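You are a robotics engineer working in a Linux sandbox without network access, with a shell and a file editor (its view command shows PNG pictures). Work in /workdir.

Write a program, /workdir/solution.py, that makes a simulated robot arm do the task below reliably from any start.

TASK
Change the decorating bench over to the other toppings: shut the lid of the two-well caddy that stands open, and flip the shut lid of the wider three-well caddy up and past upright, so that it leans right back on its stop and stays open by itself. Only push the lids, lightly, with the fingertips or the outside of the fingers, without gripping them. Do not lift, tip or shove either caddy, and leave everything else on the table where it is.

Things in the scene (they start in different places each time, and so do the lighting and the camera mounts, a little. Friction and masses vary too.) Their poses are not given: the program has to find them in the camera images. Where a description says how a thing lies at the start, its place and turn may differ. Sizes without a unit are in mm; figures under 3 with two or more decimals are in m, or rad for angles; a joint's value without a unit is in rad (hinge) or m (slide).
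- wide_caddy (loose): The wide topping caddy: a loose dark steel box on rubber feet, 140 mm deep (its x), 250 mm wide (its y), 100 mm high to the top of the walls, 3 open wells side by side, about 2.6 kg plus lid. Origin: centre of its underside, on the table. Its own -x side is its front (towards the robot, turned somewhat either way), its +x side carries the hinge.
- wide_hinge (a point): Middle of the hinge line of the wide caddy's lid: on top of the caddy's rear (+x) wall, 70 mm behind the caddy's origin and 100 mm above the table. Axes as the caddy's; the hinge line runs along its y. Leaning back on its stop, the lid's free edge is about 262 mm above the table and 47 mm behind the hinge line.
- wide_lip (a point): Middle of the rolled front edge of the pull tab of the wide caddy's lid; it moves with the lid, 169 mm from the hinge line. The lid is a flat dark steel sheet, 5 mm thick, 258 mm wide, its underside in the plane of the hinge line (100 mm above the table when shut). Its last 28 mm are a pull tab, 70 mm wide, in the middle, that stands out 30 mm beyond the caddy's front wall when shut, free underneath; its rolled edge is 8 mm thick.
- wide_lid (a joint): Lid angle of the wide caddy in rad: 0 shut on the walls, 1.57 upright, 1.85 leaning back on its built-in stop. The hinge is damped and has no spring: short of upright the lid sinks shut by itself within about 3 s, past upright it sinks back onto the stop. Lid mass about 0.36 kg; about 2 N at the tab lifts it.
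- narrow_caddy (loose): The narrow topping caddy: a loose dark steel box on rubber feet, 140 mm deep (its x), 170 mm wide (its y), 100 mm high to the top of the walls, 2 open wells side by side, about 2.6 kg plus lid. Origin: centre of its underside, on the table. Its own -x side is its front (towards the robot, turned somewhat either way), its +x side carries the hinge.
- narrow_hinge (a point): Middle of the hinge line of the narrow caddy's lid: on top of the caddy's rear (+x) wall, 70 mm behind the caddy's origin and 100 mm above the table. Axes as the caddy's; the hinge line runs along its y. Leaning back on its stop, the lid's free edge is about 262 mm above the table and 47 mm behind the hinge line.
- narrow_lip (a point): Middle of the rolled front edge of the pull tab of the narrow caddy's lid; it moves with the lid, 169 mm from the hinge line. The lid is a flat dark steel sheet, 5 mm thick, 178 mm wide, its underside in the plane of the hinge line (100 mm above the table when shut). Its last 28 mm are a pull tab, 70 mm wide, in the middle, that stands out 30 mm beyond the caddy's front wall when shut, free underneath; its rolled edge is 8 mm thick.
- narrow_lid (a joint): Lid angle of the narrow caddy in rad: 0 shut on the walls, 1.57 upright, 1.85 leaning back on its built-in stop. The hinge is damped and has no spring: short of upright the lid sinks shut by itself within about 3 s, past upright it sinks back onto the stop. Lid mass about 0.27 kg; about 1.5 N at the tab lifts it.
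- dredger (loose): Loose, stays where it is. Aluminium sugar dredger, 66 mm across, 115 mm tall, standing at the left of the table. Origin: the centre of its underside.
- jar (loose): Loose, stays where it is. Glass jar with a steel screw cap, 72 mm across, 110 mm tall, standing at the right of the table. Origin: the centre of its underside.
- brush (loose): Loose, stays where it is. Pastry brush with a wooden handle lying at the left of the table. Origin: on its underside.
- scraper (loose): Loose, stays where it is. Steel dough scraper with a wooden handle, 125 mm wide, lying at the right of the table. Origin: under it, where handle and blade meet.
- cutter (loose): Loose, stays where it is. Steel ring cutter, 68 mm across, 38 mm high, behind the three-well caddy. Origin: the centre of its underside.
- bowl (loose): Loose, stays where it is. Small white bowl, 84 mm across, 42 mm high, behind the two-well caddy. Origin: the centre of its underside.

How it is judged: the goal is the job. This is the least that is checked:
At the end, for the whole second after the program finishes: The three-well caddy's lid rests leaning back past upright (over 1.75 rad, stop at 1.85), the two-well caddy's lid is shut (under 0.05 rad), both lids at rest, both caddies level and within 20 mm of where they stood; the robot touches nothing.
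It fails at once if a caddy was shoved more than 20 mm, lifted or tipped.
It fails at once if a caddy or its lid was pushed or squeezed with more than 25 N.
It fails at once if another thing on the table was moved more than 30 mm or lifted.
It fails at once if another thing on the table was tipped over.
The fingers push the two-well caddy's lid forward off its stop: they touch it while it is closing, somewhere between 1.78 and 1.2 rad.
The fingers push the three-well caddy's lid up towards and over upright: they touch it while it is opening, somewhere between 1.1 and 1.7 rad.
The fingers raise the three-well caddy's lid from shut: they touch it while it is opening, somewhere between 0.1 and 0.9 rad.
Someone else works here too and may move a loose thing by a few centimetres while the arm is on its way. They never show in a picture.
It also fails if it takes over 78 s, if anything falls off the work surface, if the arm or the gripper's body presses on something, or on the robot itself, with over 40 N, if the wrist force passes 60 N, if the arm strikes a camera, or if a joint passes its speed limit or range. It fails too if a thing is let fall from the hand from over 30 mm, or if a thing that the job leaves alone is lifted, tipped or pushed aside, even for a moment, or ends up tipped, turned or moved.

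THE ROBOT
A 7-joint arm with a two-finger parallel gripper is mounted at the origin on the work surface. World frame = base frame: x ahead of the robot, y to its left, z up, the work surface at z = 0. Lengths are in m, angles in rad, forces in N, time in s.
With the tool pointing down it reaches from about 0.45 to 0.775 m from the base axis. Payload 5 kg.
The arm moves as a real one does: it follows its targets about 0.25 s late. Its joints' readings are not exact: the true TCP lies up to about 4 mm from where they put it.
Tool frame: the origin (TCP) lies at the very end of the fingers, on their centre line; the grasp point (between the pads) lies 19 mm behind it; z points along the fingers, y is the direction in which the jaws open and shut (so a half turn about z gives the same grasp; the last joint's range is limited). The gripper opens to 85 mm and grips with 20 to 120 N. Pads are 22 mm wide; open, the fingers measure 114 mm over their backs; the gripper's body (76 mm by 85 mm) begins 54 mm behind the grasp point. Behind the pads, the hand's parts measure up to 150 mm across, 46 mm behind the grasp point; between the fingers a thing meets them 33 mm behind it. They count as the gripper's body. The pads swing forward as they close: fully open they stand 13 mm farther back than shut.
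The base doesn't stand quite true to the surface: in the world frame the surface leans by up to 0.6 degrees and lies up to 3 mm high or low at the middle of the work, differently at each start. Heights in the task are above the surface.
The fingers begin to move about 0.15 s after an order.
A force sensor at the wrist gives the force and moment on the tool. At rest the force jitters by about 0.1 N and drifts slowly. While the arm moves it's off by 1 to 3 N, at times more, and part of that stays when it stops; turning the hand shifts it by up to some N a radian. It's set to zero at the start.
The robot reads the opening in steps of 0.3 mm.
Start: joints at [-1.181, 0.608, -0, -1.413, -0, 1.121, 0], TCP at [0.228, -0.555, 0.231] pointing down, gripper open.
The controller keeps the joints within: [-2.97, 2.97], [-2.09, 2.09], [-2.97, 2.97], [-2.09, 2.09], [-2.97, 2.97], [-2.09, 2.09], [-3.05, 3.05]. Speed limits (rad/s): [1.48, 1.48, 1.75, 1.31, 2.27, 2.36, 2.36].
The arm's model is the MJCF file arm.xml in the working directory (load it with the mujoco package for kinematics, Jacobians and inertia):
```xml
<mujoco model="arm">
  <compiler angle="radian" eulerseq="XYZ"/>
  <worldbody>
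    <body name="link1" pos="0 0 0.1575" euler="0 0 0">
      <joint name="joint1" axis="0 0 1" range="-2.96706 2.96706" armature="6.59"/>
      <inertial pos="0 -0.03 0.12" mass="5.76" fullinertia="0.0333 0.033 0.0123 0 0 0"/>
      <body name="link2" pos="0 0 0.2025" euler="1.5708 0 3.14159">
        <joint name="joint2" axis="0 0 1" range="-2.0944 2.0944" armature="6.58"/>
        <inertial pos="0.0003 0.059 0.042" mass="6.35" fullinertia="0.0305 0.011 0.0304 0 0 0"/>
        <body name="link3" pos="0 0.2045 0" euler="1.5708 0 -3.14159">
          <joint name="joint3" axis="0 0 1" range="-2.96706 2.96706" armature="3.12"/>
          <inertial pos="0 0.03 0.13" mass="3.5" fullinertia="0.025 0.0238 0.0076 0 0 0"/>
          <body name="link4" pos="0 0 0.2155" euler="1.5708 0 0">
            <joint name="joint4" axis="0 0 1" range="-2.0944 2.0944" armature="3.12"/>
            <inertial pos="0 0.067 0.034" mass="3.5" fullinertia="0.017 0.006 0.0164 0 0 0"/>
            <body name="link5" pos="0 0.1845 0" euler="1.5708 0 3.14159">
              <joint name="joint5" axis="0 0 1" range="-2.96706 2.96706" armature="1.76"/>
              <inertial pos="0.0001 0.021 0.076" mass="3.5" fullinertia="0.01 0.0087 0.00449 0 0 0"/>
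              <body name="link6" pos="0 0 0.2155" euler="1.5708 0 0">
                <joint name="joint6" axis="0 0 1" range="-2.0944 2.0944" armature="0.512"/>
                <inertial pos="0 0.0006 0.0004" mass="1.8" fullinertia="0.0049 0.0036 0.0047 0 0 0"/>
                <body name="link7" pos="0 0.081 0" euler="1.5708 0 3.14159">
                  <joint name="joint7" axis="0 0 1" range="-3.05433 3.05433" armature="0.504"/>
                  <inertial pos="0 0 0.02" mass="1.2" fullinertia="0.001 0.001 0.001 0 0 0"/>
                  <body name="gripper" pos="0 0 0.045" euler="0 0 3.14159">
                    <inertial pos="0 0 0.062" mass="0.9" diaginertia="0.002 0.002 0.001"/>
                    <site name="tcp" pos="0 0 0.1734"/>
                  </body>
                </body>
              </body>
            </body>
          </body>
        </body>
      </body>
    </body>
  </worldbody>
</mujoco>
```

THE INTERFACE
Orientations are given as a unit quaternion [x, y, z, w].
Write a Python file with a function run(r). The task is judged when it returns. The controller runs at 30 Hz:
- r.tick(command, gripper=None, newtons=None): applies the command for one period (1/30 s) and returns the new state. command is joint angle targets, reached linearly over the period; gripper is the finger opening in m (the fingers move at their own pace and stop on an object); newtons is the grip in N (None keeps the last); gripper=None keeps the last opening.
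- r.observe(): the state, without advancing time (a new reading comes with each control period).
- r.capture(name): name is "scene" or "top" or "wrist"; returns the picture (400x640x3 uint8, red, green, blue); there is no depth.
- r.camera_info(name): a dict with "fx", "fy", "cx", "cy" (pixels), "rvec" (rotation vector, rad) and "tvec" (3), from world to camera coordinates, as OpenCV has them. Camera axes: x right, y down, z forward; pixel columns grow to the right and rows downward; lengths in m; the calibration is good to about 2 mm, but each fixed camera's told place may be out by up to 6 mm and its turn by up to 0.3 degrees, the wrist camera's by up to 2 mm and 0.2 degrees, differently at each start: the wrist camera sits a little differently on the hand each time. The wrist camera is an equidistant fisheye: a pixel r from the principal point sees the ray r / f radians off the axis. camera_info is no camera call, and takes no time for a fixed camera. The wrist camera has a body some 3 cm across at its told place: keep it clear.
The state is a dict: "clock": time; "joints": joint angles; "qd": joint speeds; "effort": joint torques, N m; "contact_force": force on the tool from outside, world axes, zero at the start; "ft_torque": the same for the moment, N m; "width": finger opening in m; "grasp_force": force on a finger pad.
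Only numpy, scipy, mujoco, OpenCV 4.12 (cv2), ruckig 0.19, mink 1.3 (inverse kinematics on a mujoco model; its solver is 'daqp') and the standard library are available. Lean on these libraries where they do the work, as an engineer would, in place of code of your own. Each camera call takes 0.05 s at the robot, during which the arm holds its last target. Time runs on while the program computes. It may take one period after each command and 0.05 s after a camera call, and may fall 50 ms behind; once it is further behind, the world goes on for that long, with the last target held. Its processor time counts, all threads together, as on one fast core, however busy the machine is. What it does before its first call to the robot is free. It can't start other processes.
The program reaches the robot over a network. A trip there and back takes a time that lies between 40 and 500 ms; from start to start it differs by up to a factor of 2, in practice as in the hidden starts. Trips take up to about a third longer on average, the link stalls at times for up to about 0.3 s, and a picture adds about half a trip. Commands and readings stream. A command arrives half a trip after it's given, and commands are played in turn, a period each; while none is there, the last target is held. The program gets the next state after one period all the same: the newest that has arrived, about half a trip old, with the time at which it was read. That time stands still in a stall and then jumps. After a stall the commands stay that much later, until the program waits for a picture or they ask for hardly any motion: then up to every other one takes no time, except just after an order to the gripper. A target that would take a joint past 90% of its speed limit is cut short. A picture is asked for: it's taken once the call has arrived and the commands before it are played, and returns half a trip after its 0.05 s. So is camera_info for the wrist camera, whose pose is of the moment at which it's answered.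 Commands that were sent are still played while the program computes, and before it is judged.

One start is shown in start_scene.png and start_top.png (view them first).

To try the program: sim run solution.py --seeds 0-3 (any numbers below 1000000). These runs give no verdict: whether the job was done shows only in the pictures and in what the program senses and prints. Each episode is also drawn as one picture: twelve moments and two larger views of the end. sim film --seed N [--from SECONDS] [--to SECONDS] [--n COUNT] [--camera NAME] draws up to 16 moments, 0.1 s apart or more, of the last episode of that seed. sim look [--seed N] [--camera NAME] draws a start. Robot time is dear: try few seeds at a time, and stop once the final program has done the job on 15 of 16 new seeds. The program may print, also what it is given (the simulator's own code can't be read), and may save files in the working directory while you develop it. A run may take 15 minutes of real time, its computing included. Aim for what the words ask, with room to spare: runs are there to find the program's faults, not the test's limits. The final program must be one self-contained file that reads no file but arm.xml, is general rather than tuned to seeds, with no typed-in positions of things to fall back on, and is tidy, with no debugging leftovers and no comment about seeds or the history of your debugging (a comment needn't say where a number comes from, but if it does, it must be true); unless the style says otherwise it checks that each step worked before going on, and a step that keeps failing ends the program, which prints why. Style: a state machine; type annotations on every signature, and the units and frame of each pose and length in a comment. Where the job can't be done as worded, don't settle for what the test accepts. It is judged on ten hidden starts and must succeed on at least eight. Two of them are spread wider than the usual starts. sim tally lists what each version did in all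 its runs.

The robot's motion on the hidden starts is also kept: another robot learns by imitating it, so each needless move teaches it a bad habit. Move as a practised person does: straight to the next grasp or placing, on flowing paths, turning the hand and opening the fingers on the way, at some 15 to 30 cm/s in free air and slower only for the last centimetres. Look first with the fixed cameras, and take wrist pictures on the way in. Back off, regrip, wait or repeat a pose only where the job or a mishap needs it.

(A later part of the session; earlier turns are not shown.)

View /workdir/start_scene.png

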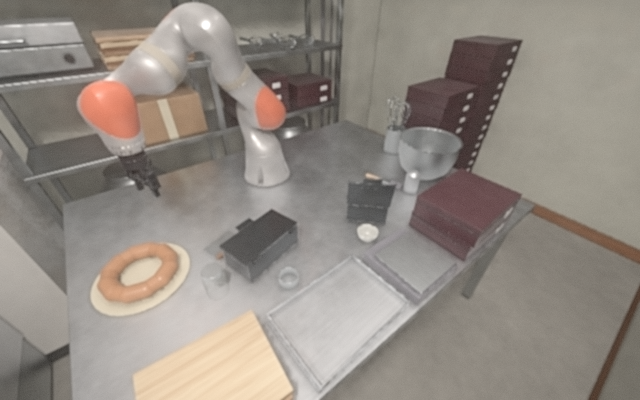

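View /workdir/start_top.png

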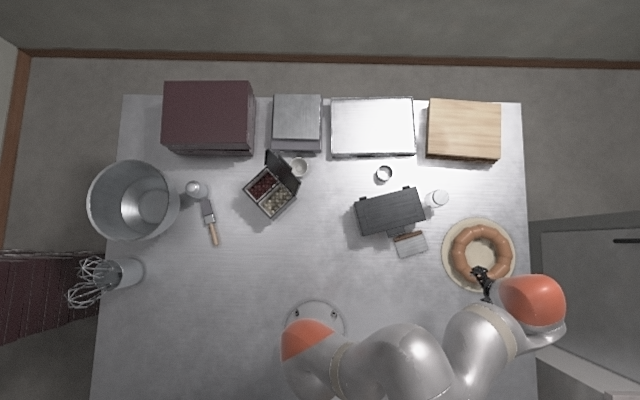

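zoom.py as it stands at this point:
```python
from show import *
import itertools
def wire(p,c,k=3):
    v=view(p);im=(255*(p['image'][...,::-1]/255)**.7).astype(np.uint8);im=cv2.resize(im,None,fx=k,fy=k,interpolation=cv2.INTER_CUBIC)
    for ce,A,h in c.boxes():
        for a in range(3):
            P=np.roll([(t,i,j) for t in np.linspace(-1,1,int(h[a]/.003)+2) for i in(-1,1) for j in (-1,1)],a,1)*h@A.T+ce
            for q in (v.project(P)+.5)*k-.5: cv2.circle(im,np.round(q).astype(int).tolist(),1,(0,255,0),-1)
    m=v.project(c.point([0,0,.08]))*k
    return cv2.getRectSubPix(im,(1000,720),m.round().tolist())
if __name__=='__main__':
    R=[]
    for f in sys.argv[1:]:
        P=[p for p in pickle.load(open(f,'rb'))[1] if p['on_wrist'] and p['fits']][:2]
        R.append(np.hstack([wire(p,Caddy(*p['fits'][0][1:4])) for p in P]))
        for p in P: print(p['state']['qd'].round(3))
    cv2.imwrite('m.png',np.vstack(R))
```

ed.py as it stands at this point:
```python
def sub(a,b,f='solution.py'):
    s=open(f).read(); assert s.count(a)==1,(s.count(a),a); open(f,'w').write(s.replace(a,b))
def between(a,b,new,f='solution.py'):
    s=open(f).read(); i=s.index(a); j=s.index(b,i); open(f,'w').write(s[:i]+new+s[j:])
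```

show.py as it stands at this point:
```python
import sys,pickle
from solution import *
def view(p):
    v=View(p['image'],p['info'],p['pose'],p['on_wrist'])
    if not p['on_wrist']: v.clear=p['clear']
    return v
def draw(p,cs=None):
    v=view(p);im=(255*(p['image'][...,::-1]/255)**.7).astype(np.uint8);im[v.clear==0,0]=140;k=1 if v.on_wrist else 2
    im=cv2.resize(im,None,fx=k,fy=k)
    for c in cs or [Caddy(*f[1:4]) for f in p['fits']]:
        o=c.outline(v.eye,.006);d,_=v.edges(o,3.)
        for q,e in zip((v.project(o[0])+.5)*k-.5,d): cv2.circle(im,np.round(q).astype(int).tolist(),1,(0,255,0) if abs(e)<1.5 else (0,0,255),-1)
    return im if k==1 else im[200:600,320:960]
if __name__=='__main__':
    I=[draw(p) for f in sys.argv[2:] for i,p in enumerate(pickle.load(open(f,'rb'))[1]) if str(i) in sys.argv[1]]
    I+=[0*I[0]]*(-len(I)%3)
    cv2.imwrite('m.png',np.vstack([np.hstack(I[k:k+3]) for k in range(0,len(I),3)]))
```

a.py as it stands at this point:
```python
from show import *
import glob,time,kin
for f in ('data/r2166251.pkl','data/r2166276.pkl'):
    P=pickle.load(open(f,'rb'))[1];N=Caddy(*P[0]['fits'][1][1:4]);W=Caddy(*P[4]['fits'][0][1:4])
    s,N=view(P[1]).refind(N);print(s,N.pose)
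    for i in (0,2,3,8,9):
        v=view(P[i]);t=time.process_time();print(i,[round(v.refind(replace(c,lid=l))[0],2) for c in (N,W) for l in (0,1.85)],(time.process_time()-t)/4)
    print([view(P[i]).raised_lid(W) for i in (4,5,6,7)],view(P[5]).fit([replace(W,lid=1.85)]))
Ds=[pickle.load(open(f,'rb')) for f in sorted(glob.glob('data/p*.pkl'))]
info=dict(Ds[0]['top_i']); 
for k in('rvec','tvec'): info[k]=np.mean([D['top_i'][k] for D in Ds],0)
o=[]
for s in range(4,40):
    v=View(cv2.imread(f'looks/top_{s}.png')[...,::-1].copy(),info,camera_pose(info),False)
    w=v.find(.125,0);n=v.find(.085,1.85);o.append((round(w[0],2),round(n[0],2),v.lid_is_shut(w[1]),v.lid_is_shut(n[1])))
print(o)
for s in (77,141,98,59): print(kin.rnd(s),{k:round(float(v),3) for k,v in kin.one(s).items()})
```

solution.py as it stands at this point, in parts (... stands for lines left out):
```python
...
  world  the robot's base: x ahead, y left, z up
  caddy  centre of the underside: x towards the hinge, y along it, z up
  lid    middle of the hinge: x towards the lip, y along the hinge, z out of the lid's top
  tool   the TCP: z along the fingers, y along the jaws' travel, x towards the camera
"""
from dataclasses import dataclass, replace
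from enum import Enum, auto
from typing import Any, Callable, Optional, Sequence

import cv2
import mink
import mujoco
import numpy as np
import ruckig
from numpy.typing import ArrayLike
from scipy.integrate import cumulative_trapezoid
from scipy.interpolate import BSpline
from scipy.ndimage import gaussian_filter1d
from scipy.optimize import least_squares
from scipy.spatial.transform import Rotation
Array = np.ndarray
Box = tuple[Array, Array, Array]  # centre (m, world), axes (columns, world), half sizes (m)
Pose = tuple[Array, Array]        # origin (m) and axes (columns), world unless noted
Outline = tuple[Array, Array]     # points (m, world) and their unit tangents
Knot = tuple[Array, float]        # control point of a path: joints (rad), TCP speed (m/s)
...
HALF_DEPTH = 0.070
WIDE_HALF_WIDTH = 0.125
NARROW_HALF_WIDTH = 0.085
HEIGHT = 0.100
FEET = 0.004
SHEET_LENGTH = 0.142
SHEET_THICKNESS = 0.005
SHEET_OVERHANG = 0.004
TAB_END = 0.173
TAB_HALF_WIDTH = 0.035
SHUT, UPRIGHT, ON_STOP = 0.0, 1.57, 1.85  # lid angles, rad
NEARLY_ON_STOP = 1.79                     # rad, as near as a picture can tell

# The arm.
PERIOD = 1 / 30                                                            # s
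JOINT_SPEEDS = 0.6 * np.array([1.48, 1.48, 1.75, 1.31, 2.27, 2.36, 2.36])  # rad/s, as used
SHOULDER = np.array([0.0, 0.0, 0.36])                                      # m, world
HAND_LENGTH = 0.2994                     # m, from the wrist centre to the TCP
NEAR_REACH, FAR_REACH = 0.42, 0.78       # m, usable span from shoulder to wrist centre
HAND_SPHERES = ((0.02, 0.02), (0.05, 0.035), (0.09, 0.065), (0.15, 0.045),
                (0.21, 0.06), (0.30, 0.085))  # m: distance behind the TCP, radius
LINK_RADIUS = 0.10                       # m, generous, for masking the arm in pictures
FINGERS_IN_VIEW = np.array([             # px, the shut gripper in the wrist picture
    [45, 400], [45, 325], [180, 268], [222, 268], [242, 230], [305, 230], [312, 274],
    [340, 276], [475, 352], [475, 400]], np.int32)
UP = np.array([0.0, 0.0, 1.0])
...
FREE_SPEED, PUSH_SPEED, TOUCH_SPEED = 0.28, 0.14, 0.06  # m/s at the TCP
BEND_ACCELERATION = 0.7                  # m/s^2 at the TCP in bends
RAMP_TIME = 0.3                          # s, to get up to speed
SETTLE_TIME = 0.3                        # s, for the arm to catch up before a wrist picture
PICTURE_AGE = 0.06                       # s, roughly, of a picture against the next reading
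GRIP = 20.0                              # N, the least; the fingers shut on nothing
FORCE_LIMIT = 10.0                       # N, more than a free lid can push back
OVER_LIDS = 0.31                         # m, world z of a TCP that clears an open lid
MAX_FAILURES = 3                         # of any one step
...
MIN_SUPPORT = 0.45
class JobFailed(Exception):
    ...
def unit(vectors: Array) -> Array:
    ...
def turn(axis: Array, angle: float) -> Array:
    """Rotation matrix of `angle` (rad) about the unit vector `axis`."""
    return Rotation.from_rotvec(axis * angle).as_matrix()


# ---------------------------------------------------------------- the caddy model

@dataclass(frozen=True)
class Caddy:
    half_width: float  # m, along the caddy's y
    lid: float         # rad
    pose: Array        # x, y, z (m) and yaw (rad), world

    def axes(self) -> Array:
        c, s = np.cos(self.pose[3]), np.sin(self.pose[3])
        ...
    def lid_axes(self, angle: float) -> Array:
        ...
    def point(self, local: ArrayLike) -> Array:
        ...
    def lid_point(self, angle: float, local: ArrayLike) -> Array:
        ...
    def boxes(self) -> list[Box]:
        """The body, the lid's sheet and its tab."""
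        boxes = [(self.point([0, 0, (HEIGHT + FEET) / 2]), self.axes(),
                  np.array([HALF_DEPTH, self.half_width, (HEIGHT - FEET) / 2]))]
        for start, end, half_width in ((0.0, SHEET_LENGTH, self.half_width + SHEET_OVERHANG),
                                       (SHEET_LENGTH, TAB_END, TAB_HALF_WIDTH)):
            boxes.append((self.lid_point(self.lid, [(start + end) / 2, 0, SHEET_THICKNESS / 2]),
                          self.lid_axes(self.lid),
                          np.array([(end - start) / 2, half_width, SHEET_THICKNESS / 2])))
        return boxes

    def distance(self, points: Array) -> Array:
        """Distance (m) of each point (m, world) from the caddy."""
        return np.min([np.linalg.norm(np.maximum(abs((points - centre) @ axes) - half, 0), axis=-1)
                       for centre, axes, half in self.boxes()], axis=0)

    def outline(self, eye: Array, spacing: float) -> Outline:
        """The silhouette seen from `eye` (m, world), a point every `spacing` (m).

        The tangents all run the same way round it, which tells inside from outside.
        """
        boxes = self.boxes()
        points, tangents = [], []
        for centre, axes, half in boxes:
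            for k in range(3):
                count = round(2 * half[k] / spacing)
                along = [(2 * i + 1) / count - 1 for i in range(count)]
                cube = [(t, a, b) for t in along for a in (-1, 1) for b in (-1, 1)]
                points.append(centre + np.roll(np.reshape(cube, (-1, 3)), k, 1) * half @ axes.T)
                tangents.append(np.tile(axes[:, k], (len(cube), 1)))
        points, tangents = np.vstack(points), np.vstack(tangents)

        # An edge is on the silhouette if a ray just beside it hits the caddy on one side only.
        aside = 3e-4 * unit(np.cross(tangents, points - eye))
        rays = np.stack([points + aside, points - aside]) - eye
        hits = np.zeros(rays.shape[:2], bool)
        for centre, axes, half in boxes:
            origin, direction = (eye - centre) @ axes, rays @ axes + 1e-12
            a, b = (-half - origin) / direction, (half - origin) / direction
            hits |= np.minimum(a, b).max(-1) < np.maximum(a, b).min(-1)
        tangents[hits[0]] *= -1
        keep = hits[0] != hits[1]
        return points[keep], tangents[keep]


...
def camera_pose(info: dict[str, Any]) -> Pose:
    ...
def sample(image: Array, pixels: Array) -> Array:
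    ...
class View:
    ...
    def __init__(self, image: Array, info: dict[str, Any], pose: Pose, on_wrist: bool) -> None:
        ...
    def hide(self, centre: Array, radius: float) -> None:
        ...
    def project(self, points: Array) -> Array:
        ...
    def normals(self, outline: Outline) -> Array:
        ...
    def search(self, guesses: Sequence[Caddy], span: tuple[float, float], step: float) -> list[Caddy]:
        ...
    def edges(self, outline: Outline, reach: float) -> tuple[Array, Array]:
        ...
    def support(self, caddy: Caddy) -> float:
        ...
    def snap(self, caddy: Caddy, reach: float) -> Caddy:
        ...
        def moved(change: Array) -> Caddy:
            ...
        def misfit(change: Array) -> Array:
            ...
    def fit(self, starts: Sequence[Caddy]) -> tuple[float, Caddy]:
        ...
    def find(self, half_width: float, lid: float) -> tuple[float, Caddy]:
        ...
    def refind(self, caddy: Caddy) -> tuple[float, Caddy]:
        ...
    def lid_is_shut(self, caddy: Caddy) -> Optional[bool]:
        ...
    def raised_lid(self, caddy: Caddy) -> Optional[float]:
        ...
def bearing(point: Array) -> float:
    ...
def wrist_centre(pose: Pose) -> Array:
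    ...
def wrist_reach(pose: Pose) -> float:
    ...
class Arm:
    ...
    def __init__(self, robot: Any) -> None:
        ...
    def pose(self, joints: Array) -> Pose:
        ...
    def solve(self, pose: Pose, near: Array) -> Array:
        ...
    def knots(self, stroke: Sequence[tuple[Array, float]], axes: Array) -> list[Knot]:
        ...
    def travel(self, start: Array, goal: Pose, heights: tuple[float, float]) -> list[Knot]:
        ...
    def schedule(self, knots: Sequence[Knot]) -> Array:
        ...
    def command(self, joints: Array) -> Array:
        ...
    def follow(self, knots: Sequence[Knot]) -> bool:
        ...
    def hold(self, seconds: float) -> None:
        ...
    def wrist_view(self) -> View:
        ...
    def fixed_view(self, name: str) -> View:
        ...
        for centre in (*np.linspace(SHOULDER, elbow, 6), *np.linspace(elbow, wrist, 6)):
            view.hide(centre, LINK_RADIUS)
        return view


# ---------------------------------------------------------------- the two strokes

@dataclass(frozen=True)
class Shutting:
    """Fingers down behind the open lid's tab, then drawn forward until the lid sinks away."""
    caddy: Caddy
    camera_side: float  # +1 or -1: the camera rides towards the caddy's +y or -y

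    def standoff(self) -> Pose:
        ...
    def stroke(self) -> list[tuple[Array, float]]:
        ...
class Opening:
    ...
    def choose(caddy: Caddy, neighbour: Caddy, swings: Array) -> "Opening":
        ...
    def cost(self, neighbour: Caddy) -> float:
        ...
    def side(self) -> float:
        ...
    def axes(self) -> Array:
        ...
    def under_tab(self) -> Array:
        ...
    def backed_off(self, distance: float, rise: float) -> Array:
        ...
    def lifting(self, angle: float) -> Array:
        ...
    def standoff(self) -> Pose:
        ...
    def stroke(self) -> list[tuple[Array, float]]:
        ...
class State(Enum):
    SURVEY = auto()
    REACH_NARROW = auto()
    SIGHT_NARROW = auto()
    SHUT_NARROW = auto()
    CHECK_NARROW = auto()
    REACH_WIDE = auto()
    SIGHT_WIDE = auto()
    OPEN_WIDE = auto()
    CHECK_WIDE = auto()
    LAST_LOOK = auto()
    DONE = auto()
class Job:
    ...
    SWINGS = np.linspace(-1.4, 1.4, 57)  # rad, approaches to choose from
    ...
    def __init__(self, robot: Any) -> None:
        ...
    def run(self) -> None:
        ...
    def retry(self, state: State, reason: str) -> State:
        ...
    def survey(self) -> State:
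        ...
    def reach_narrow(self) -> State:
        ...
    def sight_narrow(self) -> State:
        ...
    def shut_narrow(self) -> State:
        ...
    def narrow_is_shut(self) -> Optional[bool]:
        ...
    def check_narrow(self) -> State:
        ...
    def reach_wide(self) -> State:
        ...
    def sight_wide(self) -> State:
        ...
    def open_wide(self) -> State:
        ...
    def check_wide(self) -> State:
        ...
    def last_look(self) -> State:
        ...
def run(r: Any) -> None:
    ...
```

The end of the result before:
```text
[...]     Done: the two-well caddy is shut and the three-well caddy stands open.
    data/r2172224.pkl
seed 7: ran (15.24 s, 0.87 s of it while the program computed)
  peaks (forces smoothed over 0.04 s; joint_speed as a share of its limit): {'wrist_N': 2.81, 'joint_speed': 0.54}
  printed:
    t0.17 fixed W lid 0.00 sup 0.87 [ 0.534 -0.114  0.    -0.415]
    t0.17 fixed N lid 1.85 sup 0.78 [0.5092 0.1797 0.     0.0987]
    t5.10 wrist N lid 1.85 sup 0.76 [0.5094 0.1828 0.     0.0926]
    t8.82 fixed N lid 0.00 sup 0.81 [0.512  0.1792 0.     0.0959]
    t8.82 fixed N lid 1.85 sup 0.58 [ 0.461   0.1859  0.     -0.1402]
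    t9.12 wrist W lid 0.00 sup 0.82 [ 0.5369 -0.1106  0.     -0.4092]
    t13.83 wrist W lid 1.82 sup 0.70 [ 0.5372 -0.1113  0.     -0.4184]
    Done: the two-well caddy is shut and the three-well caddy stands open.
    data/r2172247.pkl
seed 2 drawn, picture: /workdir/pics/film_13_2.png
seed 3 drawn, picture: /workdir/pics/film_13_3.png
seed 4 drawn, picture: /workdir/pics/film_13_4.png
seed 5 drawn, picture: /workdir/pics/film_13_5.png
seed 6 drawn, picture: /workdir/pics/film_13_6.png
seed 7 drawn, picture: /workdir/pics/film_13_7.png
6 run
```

```bash
cd /workdir; cat > a.py <<'E'
from zoom import *
R=[]
for f in ('data/r2172242.pkl','data/r2172092.pkl'):
    P=pickle.load(open(f,'rb'))[1];W=Caddy(*P[3]['fits'][0][1:4])
    R.append(np.hstack([wire(P[3],W),wire(P[4],replace(W,lid=1.85),2)]))
cv2.imwrite('m.png',np.vstack(R))
E
python a.py
```

View /workdir/m.png

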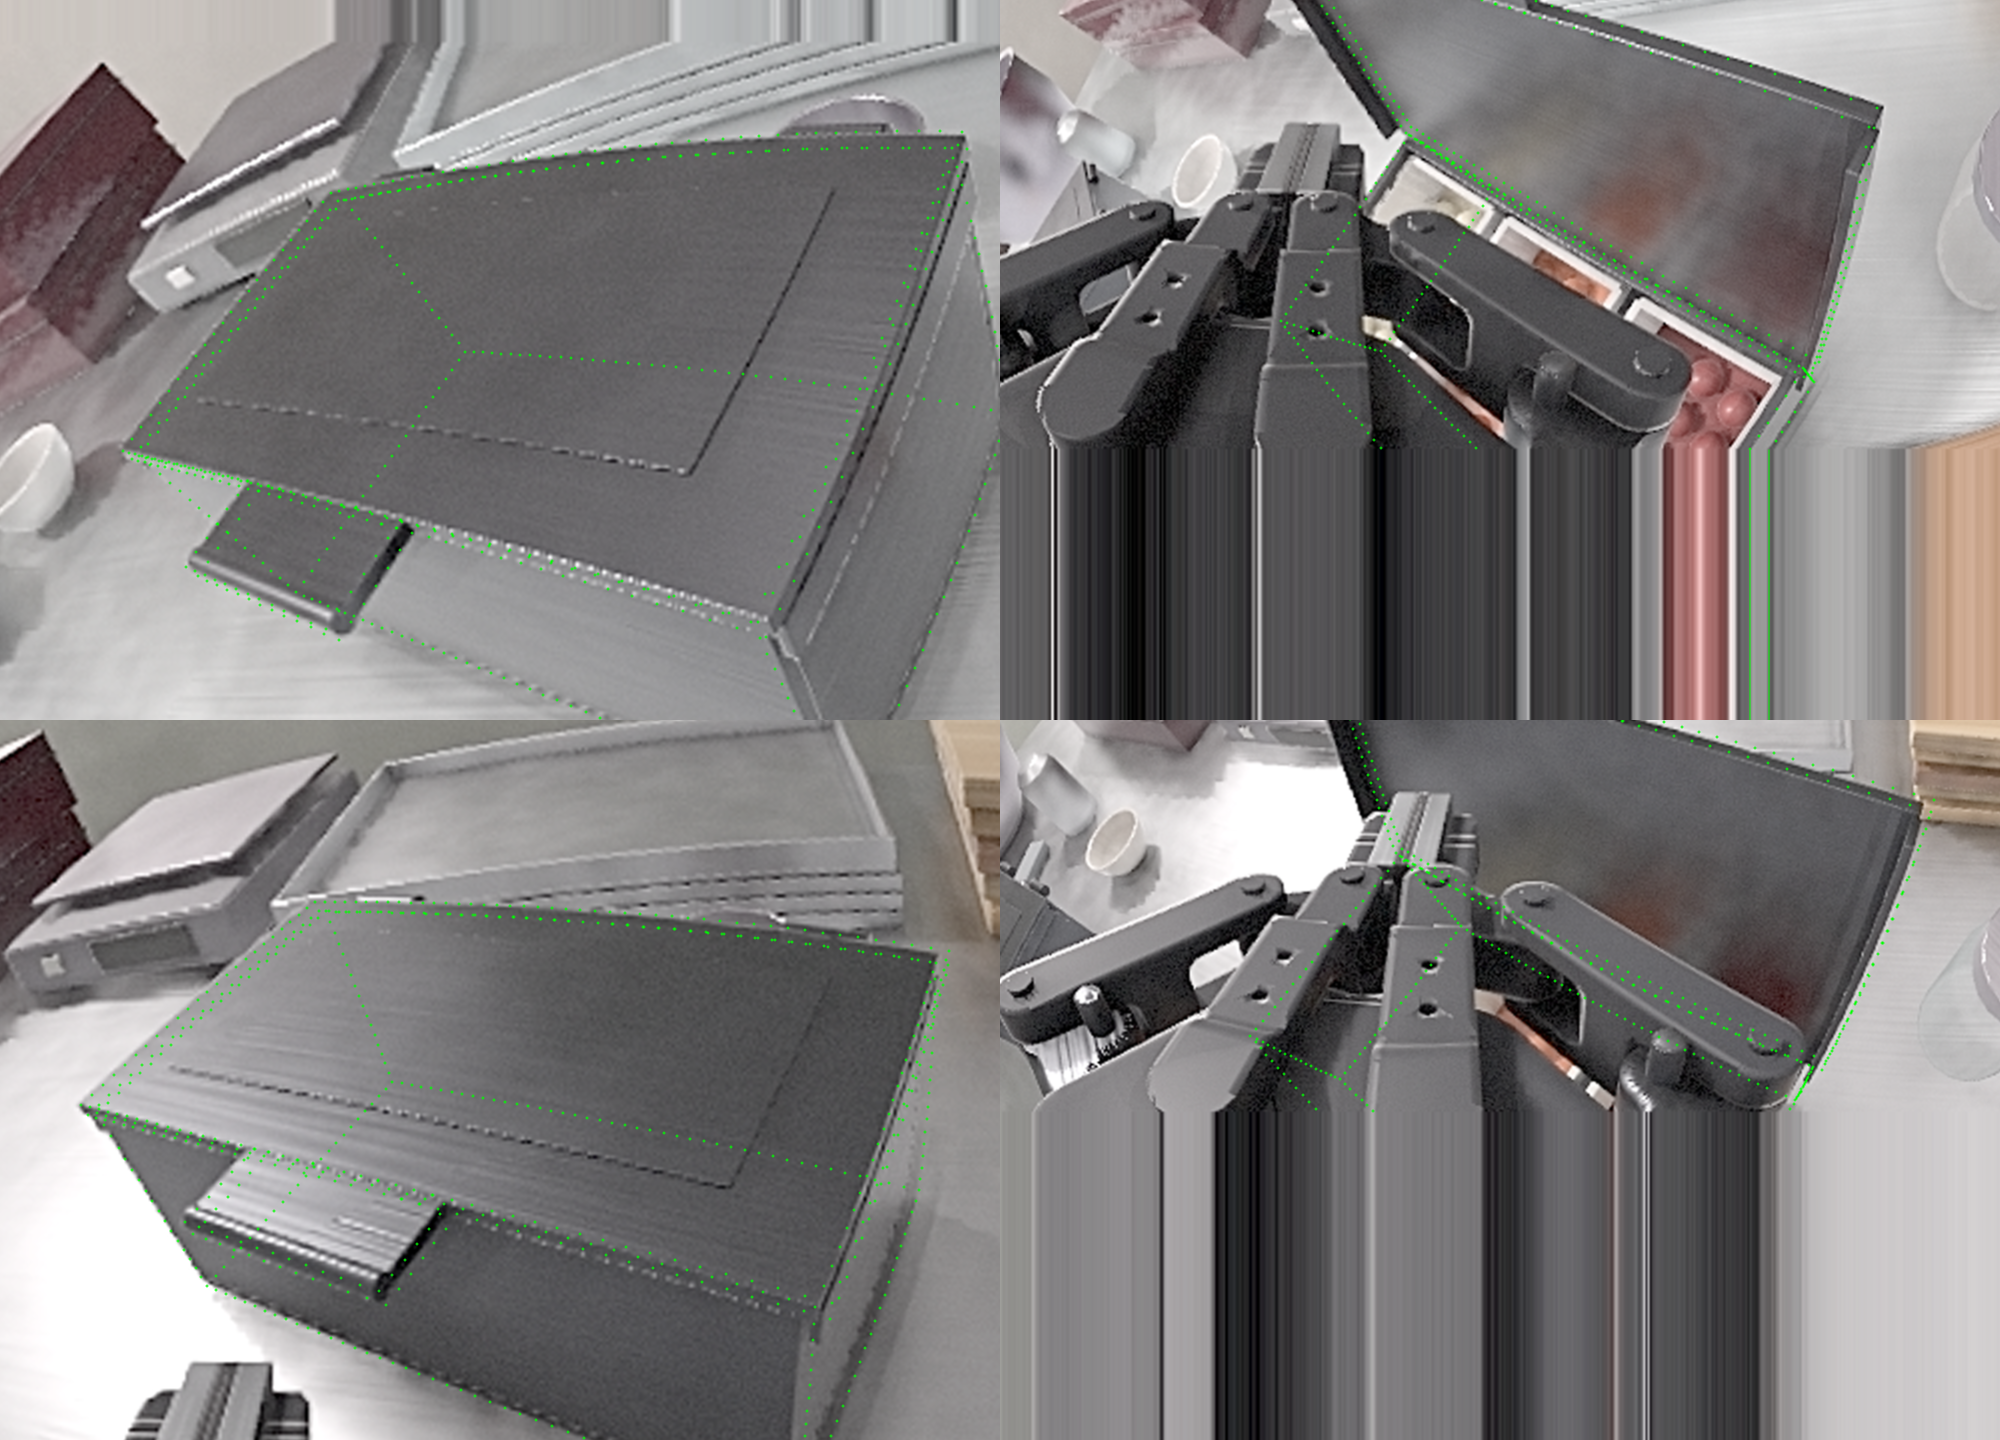

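```bash
cd /workdir; python - <<'E'
from ed import *
sub("TAB_END = 0.173\n","SKIRT_DEPTH = 0.010\nSKIRT_THICKNESS = 0.002\nTAB_END = 0.173\n")
between('        """The body, the lid','    def distance','''        """The body, the lid's sheet, its tab and the skirts along its two sides."""
        edge = self.half_width + SHEET_OVERHANG
        corners = np.array([  # m, lid frame: lowest and highest corner of each part
            [[0, -edge, 0], [SHEET_LENGTH, edge, SHEET_THICKNESS]],
            [[SHEET_LENGTH, -TAB_HALF_WIDTH, 0], [TAB_END, TAB_HALF_WIDTH, SHEET_THICKNESS]],
            [[0, -edge, -SKIRT_DEPTH], [SHEET_LENGTH, SKIRT_THICKNESS - edge, 0]],
            [[0, edge - SKIRT_THICKNESS, -SKIRT_DEPTH], [SHEET_LENGTH, edge, 0]]])
        centres, axes = self.lid_point(self.lid, corners.mean(1)), self.lid_axes(self.lid)
        body = (self.point([0, 0, (HEIGHT + FEET) / 2]), self.axes(),
                np.array([HALF_DEPTH, self.half_width, (HEIGHT - FEET) / 2]))
        return [body] + [(centre, axes, half) for centre, half in zip(centres, np.ptp(corners, axis=1) / 2)]

''')
between('''        points, tangents = [], []
''','        # An edge is on','''        wires = [box_edges(tuple(half), spacing) for _, _, half in boxes]
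        points = np.vstack([centre + wire[0] @ axes.T for (centre, axes, _), wire in zip(boxes, wires)])
        tangents = np.vstack([wire[1] @ axes.T for (_, axes, _), wire in zip(boxes, wires)])

''')
between("        rays = np.stack([points + aside","        return points[keep]",'''        rays = (np.vstack([points + aside, points - aside]) - eye).T
        hits = np.zeros(2 * len(points), bool)
        for centre, axes, half in boxes:
            origin, direction = (eye - centre) @ axes, axes.T @ rays + 1e-12
            a, b = (-half - origin)[:, None] / direction, (half - origin)[:, None] / direction
            hits |= np.minimum(a, b).max(0) < np.maximum(a, b).min(0)
        left, right = hits.reshape(2, -1)
        tangents[left] *= -1
        keep = left != right
''')
sub('''@dataclass(frozen=True)
class Caddy:''','''@cache
def box_edges(half: tuple[float, ...], spacing: float) -> tuple[Array, Array]:
    """Points every `spacing` along a box's twelve edges (m, the box's frame), and their tangents."""
    points, tangents = [], []
    for k in range(3):
        count = round(2 * half[k] / spacing)
        for i, a, b in product(range(count), (-1, 1), (-1, 1)):
            place = [a, b]
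            place.insert(k, (2 * i + 1) / count - 1)
            points.append(place)
            tangents.append(k)
    return np.array(points) * half, np.eye(3)[tangents]


@dataclass(frozen=True)
class Caddy:''')
sub("from typing","from functools import cache\nfrom itertools import product\nfrom typing")
E
cat > a.py <<'E'
from show import *
import glob,time,solution as S
F=[pickle.load(open(f,'rb'))[1] for f in sorted(glob.glob('data/r*.pkl'))]
C=[]
for P in F:
    w=[p for p in P if p['on_wrist']];N=Caddy(*w[0]['fits'][0][1:4]);N.pose[2]=0;W=Caddy(*w[1]['fits'][0][1:4])
    C.append([(view(w[0]),N),(view(w[1]),W),(view(w[2]),replace(W,lid=1.85))])
def ev(): return np.array([[v.fit([c])[0] for v,c in r] for r in C])
print(ev().round(2).T)
for k,vs in dict(FEET=(0,.002,.004,.006),SKIRT_DEPTH=(.008,.01,.012),SHEET_LENGTH=(.14,.141,.142,.144),TAB_END=(.171,.173,.175),SHEET_OVERHANG=(.003,.004,.005)).items():
    o=getattr(S,k)
    for x in vs: setattr(S,k,x);print(k,x,ev().mean(0).round(3))
    setattr(S,k,o)
for s in (.98,.99,1.01,1.02):
    for r in C:
        for v,c in r:v.focal*=s
    print(s,ev().mean(0).round(3))
    for r in C:
        for v,c in r:v.focal/=s
def tex(v,c):
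    g=np.stack(np.meshgrid(np.linspace(-.05,.05,11),np.arange(-c.half_width+.015,c.half_width-.014,.005),.1),-1)[:,:,0]
    px=v.project(c.point(g));ok=sample(v.clear,px)>0
    sm=cv2.GaussianBlur(v.shade,(0,0),.7)
    t=sample(cv2.morphologyEx(sm,cv2.MORPH_GRADIENT,np.ones((5,5),np.uint8)),px)
    return np.median(t[ok]),ok.mean()
np.set_printoptions(precision=2,suppress=True,linewidth=200)
for P,r in zip(F,C): print(np.array([[*tex(view(p),r[0][1]),*tex(view(p),r[1][1])] for p in P if not p['on_wrist']]).round(2).tolist())
Ds=[pickle.load(open(f,'rb')) for f in sorted(glob.glob('data/p*.pkl'))]
info=dict(Ds[0]['top_i']); 
for k in('rvec','tvec'): info[k]=np.mean([D['top_i'][k] for D in Ds],0)
o=[]
for s in range(4,40):
    v=View(cv2.imread(f'looks/top_{s}.png')[...,::-1].copy(),info,camera_pose(info),False);t=time.process_time()
    w=v.find(.125,0);n=v.find(.085,1.85);o.append((w[0],n[0],tex(v,w[1])[0],tex(v,n[1])[0],time.process_time()-t))
print(np.sort(o,0).T)
E
OMP_NUM_THREADS=1 OPENBLAS_NUM_THREADS=1 python a.py
```

```text
[[0.72 0.76 0.81 0.92 0.81 0.85 0.85 0.84]
 [0.84 0.89 0.91 0.75 0.92 0.86 0.76 0.81]
 [0.81 0.82 0.77 0.69 0.73 0.83 0.68 0.83]]
FEET 0 [0.813 0.804 0.772]
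FEET 0.002 [0.808 0.831 0.769]
FEET 0.004 [0.822 0.844 0.769]
FEET 0.006 [0.82  0.84  0.776]
SKIRT_DEPTH 0.008 [0.764 0.845 0.728]
SKIRT_DEPTH 0.01 [0.822 0.844 0.769]
SKIRT_DEPTH 0.012 [0.791 0.837 0.705]
SHEET_LENGTH 0.14 [0.816 0.827 0.682]
SHEET_LENGTH 0.141 [0.818 0.838 0.679]
SHEET_LENGTH 0.142 [0.822 0.844 0.769]
SHEET_LENGTH 0.144 [0.828 0.817 0.647]
TAB_END 0.171 [0.8   0.842 0.726]
TAB_END 0.173 [0.822 0.844 0.769]
TAB_END 0.175 [0.828 0.834 0.685]
SHEET_OVERHANG 0.003 [0.795 0.806 0.743]
SHEET_OVERHANG 0.004 [0.822 0.844 0.769]
SHEET_OVERHANG 0.005 [0.804 0.842 0.74 ]
0.98 [0.681 0.832 0.726]
0.99 [0.754 0.833 0.754]
1.01 [0.8   0.839 0.677]
1.02 [0.67  0.831 0.57 ]
[[0.44, 1.0, 0.06, 1.0], [0.05, 1.0, 0.05, 1.0], [0.08, 1.0, 0.06, 1.0], [0.05, 1.0, 0.43, 0.79], [0.06, 1.0, 0.13, 1.0]]
[[0.53, 1.0, 0.04, 1.0], [0.05, 1.0, 0.04, 1.0], [0.07, 1.0, 0.05, 1.0], [0.05, 1.0, 0.54, 0.51], [0.06, 1.0, 0.39, 1.0]]
[[0.53, 1.0, 0.03, 1.0], [0.04, 1.0, 0.04, 1.0]]
[[0.49, 1.0, 0.04, 1.0], [0.06, 1.0, 0.04, 1.0]]
[[0.46, 1.0, 0.07, 1.0], [0.06, 1.0, 0.07, 1.0]]
[[0.4, 1.0, 0.04, 1.0], [0.04, 1.0, 0.04, 1.0]]
[[0.58, 1.0, 0.06, 1.0], [0.07, 1.0, 0.06, 1.0], [0.07, 1.0, 0.59, 0.84], [0.08, 1.0, 0.59, 0.83]]
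[[0.46, 1.0, 0.05, 1.0], [0.06, 0.95, 0.05, 1.0]]
[[0.68 0.71 0.75 0.77 0.77 0.77 0.79 0.8  0.81 0.81 0.81 0.81 0.82 0.82 0.83 0.84 0.84 0.85 0.86 0.86 0.86 0.87 0.88 0.89 0.89 0.89 0.9  0.9  0.91 0.91 0.92 0.93 0.93 0.93 0.95 0.95]
 [0.57 0.57 0.6  0.62 0.62 0.67 0.68 0.68 0.71 0.71 0.73 0.73 0.74 0.76 0.78 0.79 0.79 0.79 0.8  0.8  0.81 0.82 0.82 0.83 0.83 0.83 0.84 0.84 0.85 0.87 0.87 0.88 0.92 0.93 0.94 0.94]
 [0.03 0.03 0.04 0.04 0.04 0.04 0.04 0.04 0.04 0.04 0.04 0.04 0.04 0.04 0.04 0.04 0.04 0.05 0.05 0.05 0.05 0.05 0.05 0.05 0.05 0.05 0.05 0.05 0.05 0.06 0.06 0.06 0.06 0.06 0.06 0.06]
 [0.23 0.23 0.24 0.3  0.31 0.35 0.35 0.36 0.38 0.38 0.38 0.39 0.4  0.4  0.41 0.42 0.42 0.42 0.43 0.44 0.44 0.45 0.45 0.46 0.46 0.49 0.5  0.51 0.52 0.52 0.52 0.55 0.55 0.56 0.56 0.59]
 [0.45 0.46 0.46 0.46 0.46 0.46 0.46 0.46 0.46 0.46 0.46 0.47 0.47 0.47 0.47 0.47 0.47 0.47 0.47 0.47 0.47 0.47 0.47 0.47 0.47 0.47 0.47 0.47 0.48 0.48 0.48 0.48 0.48 0.48 0.49 0.5 ]]
```

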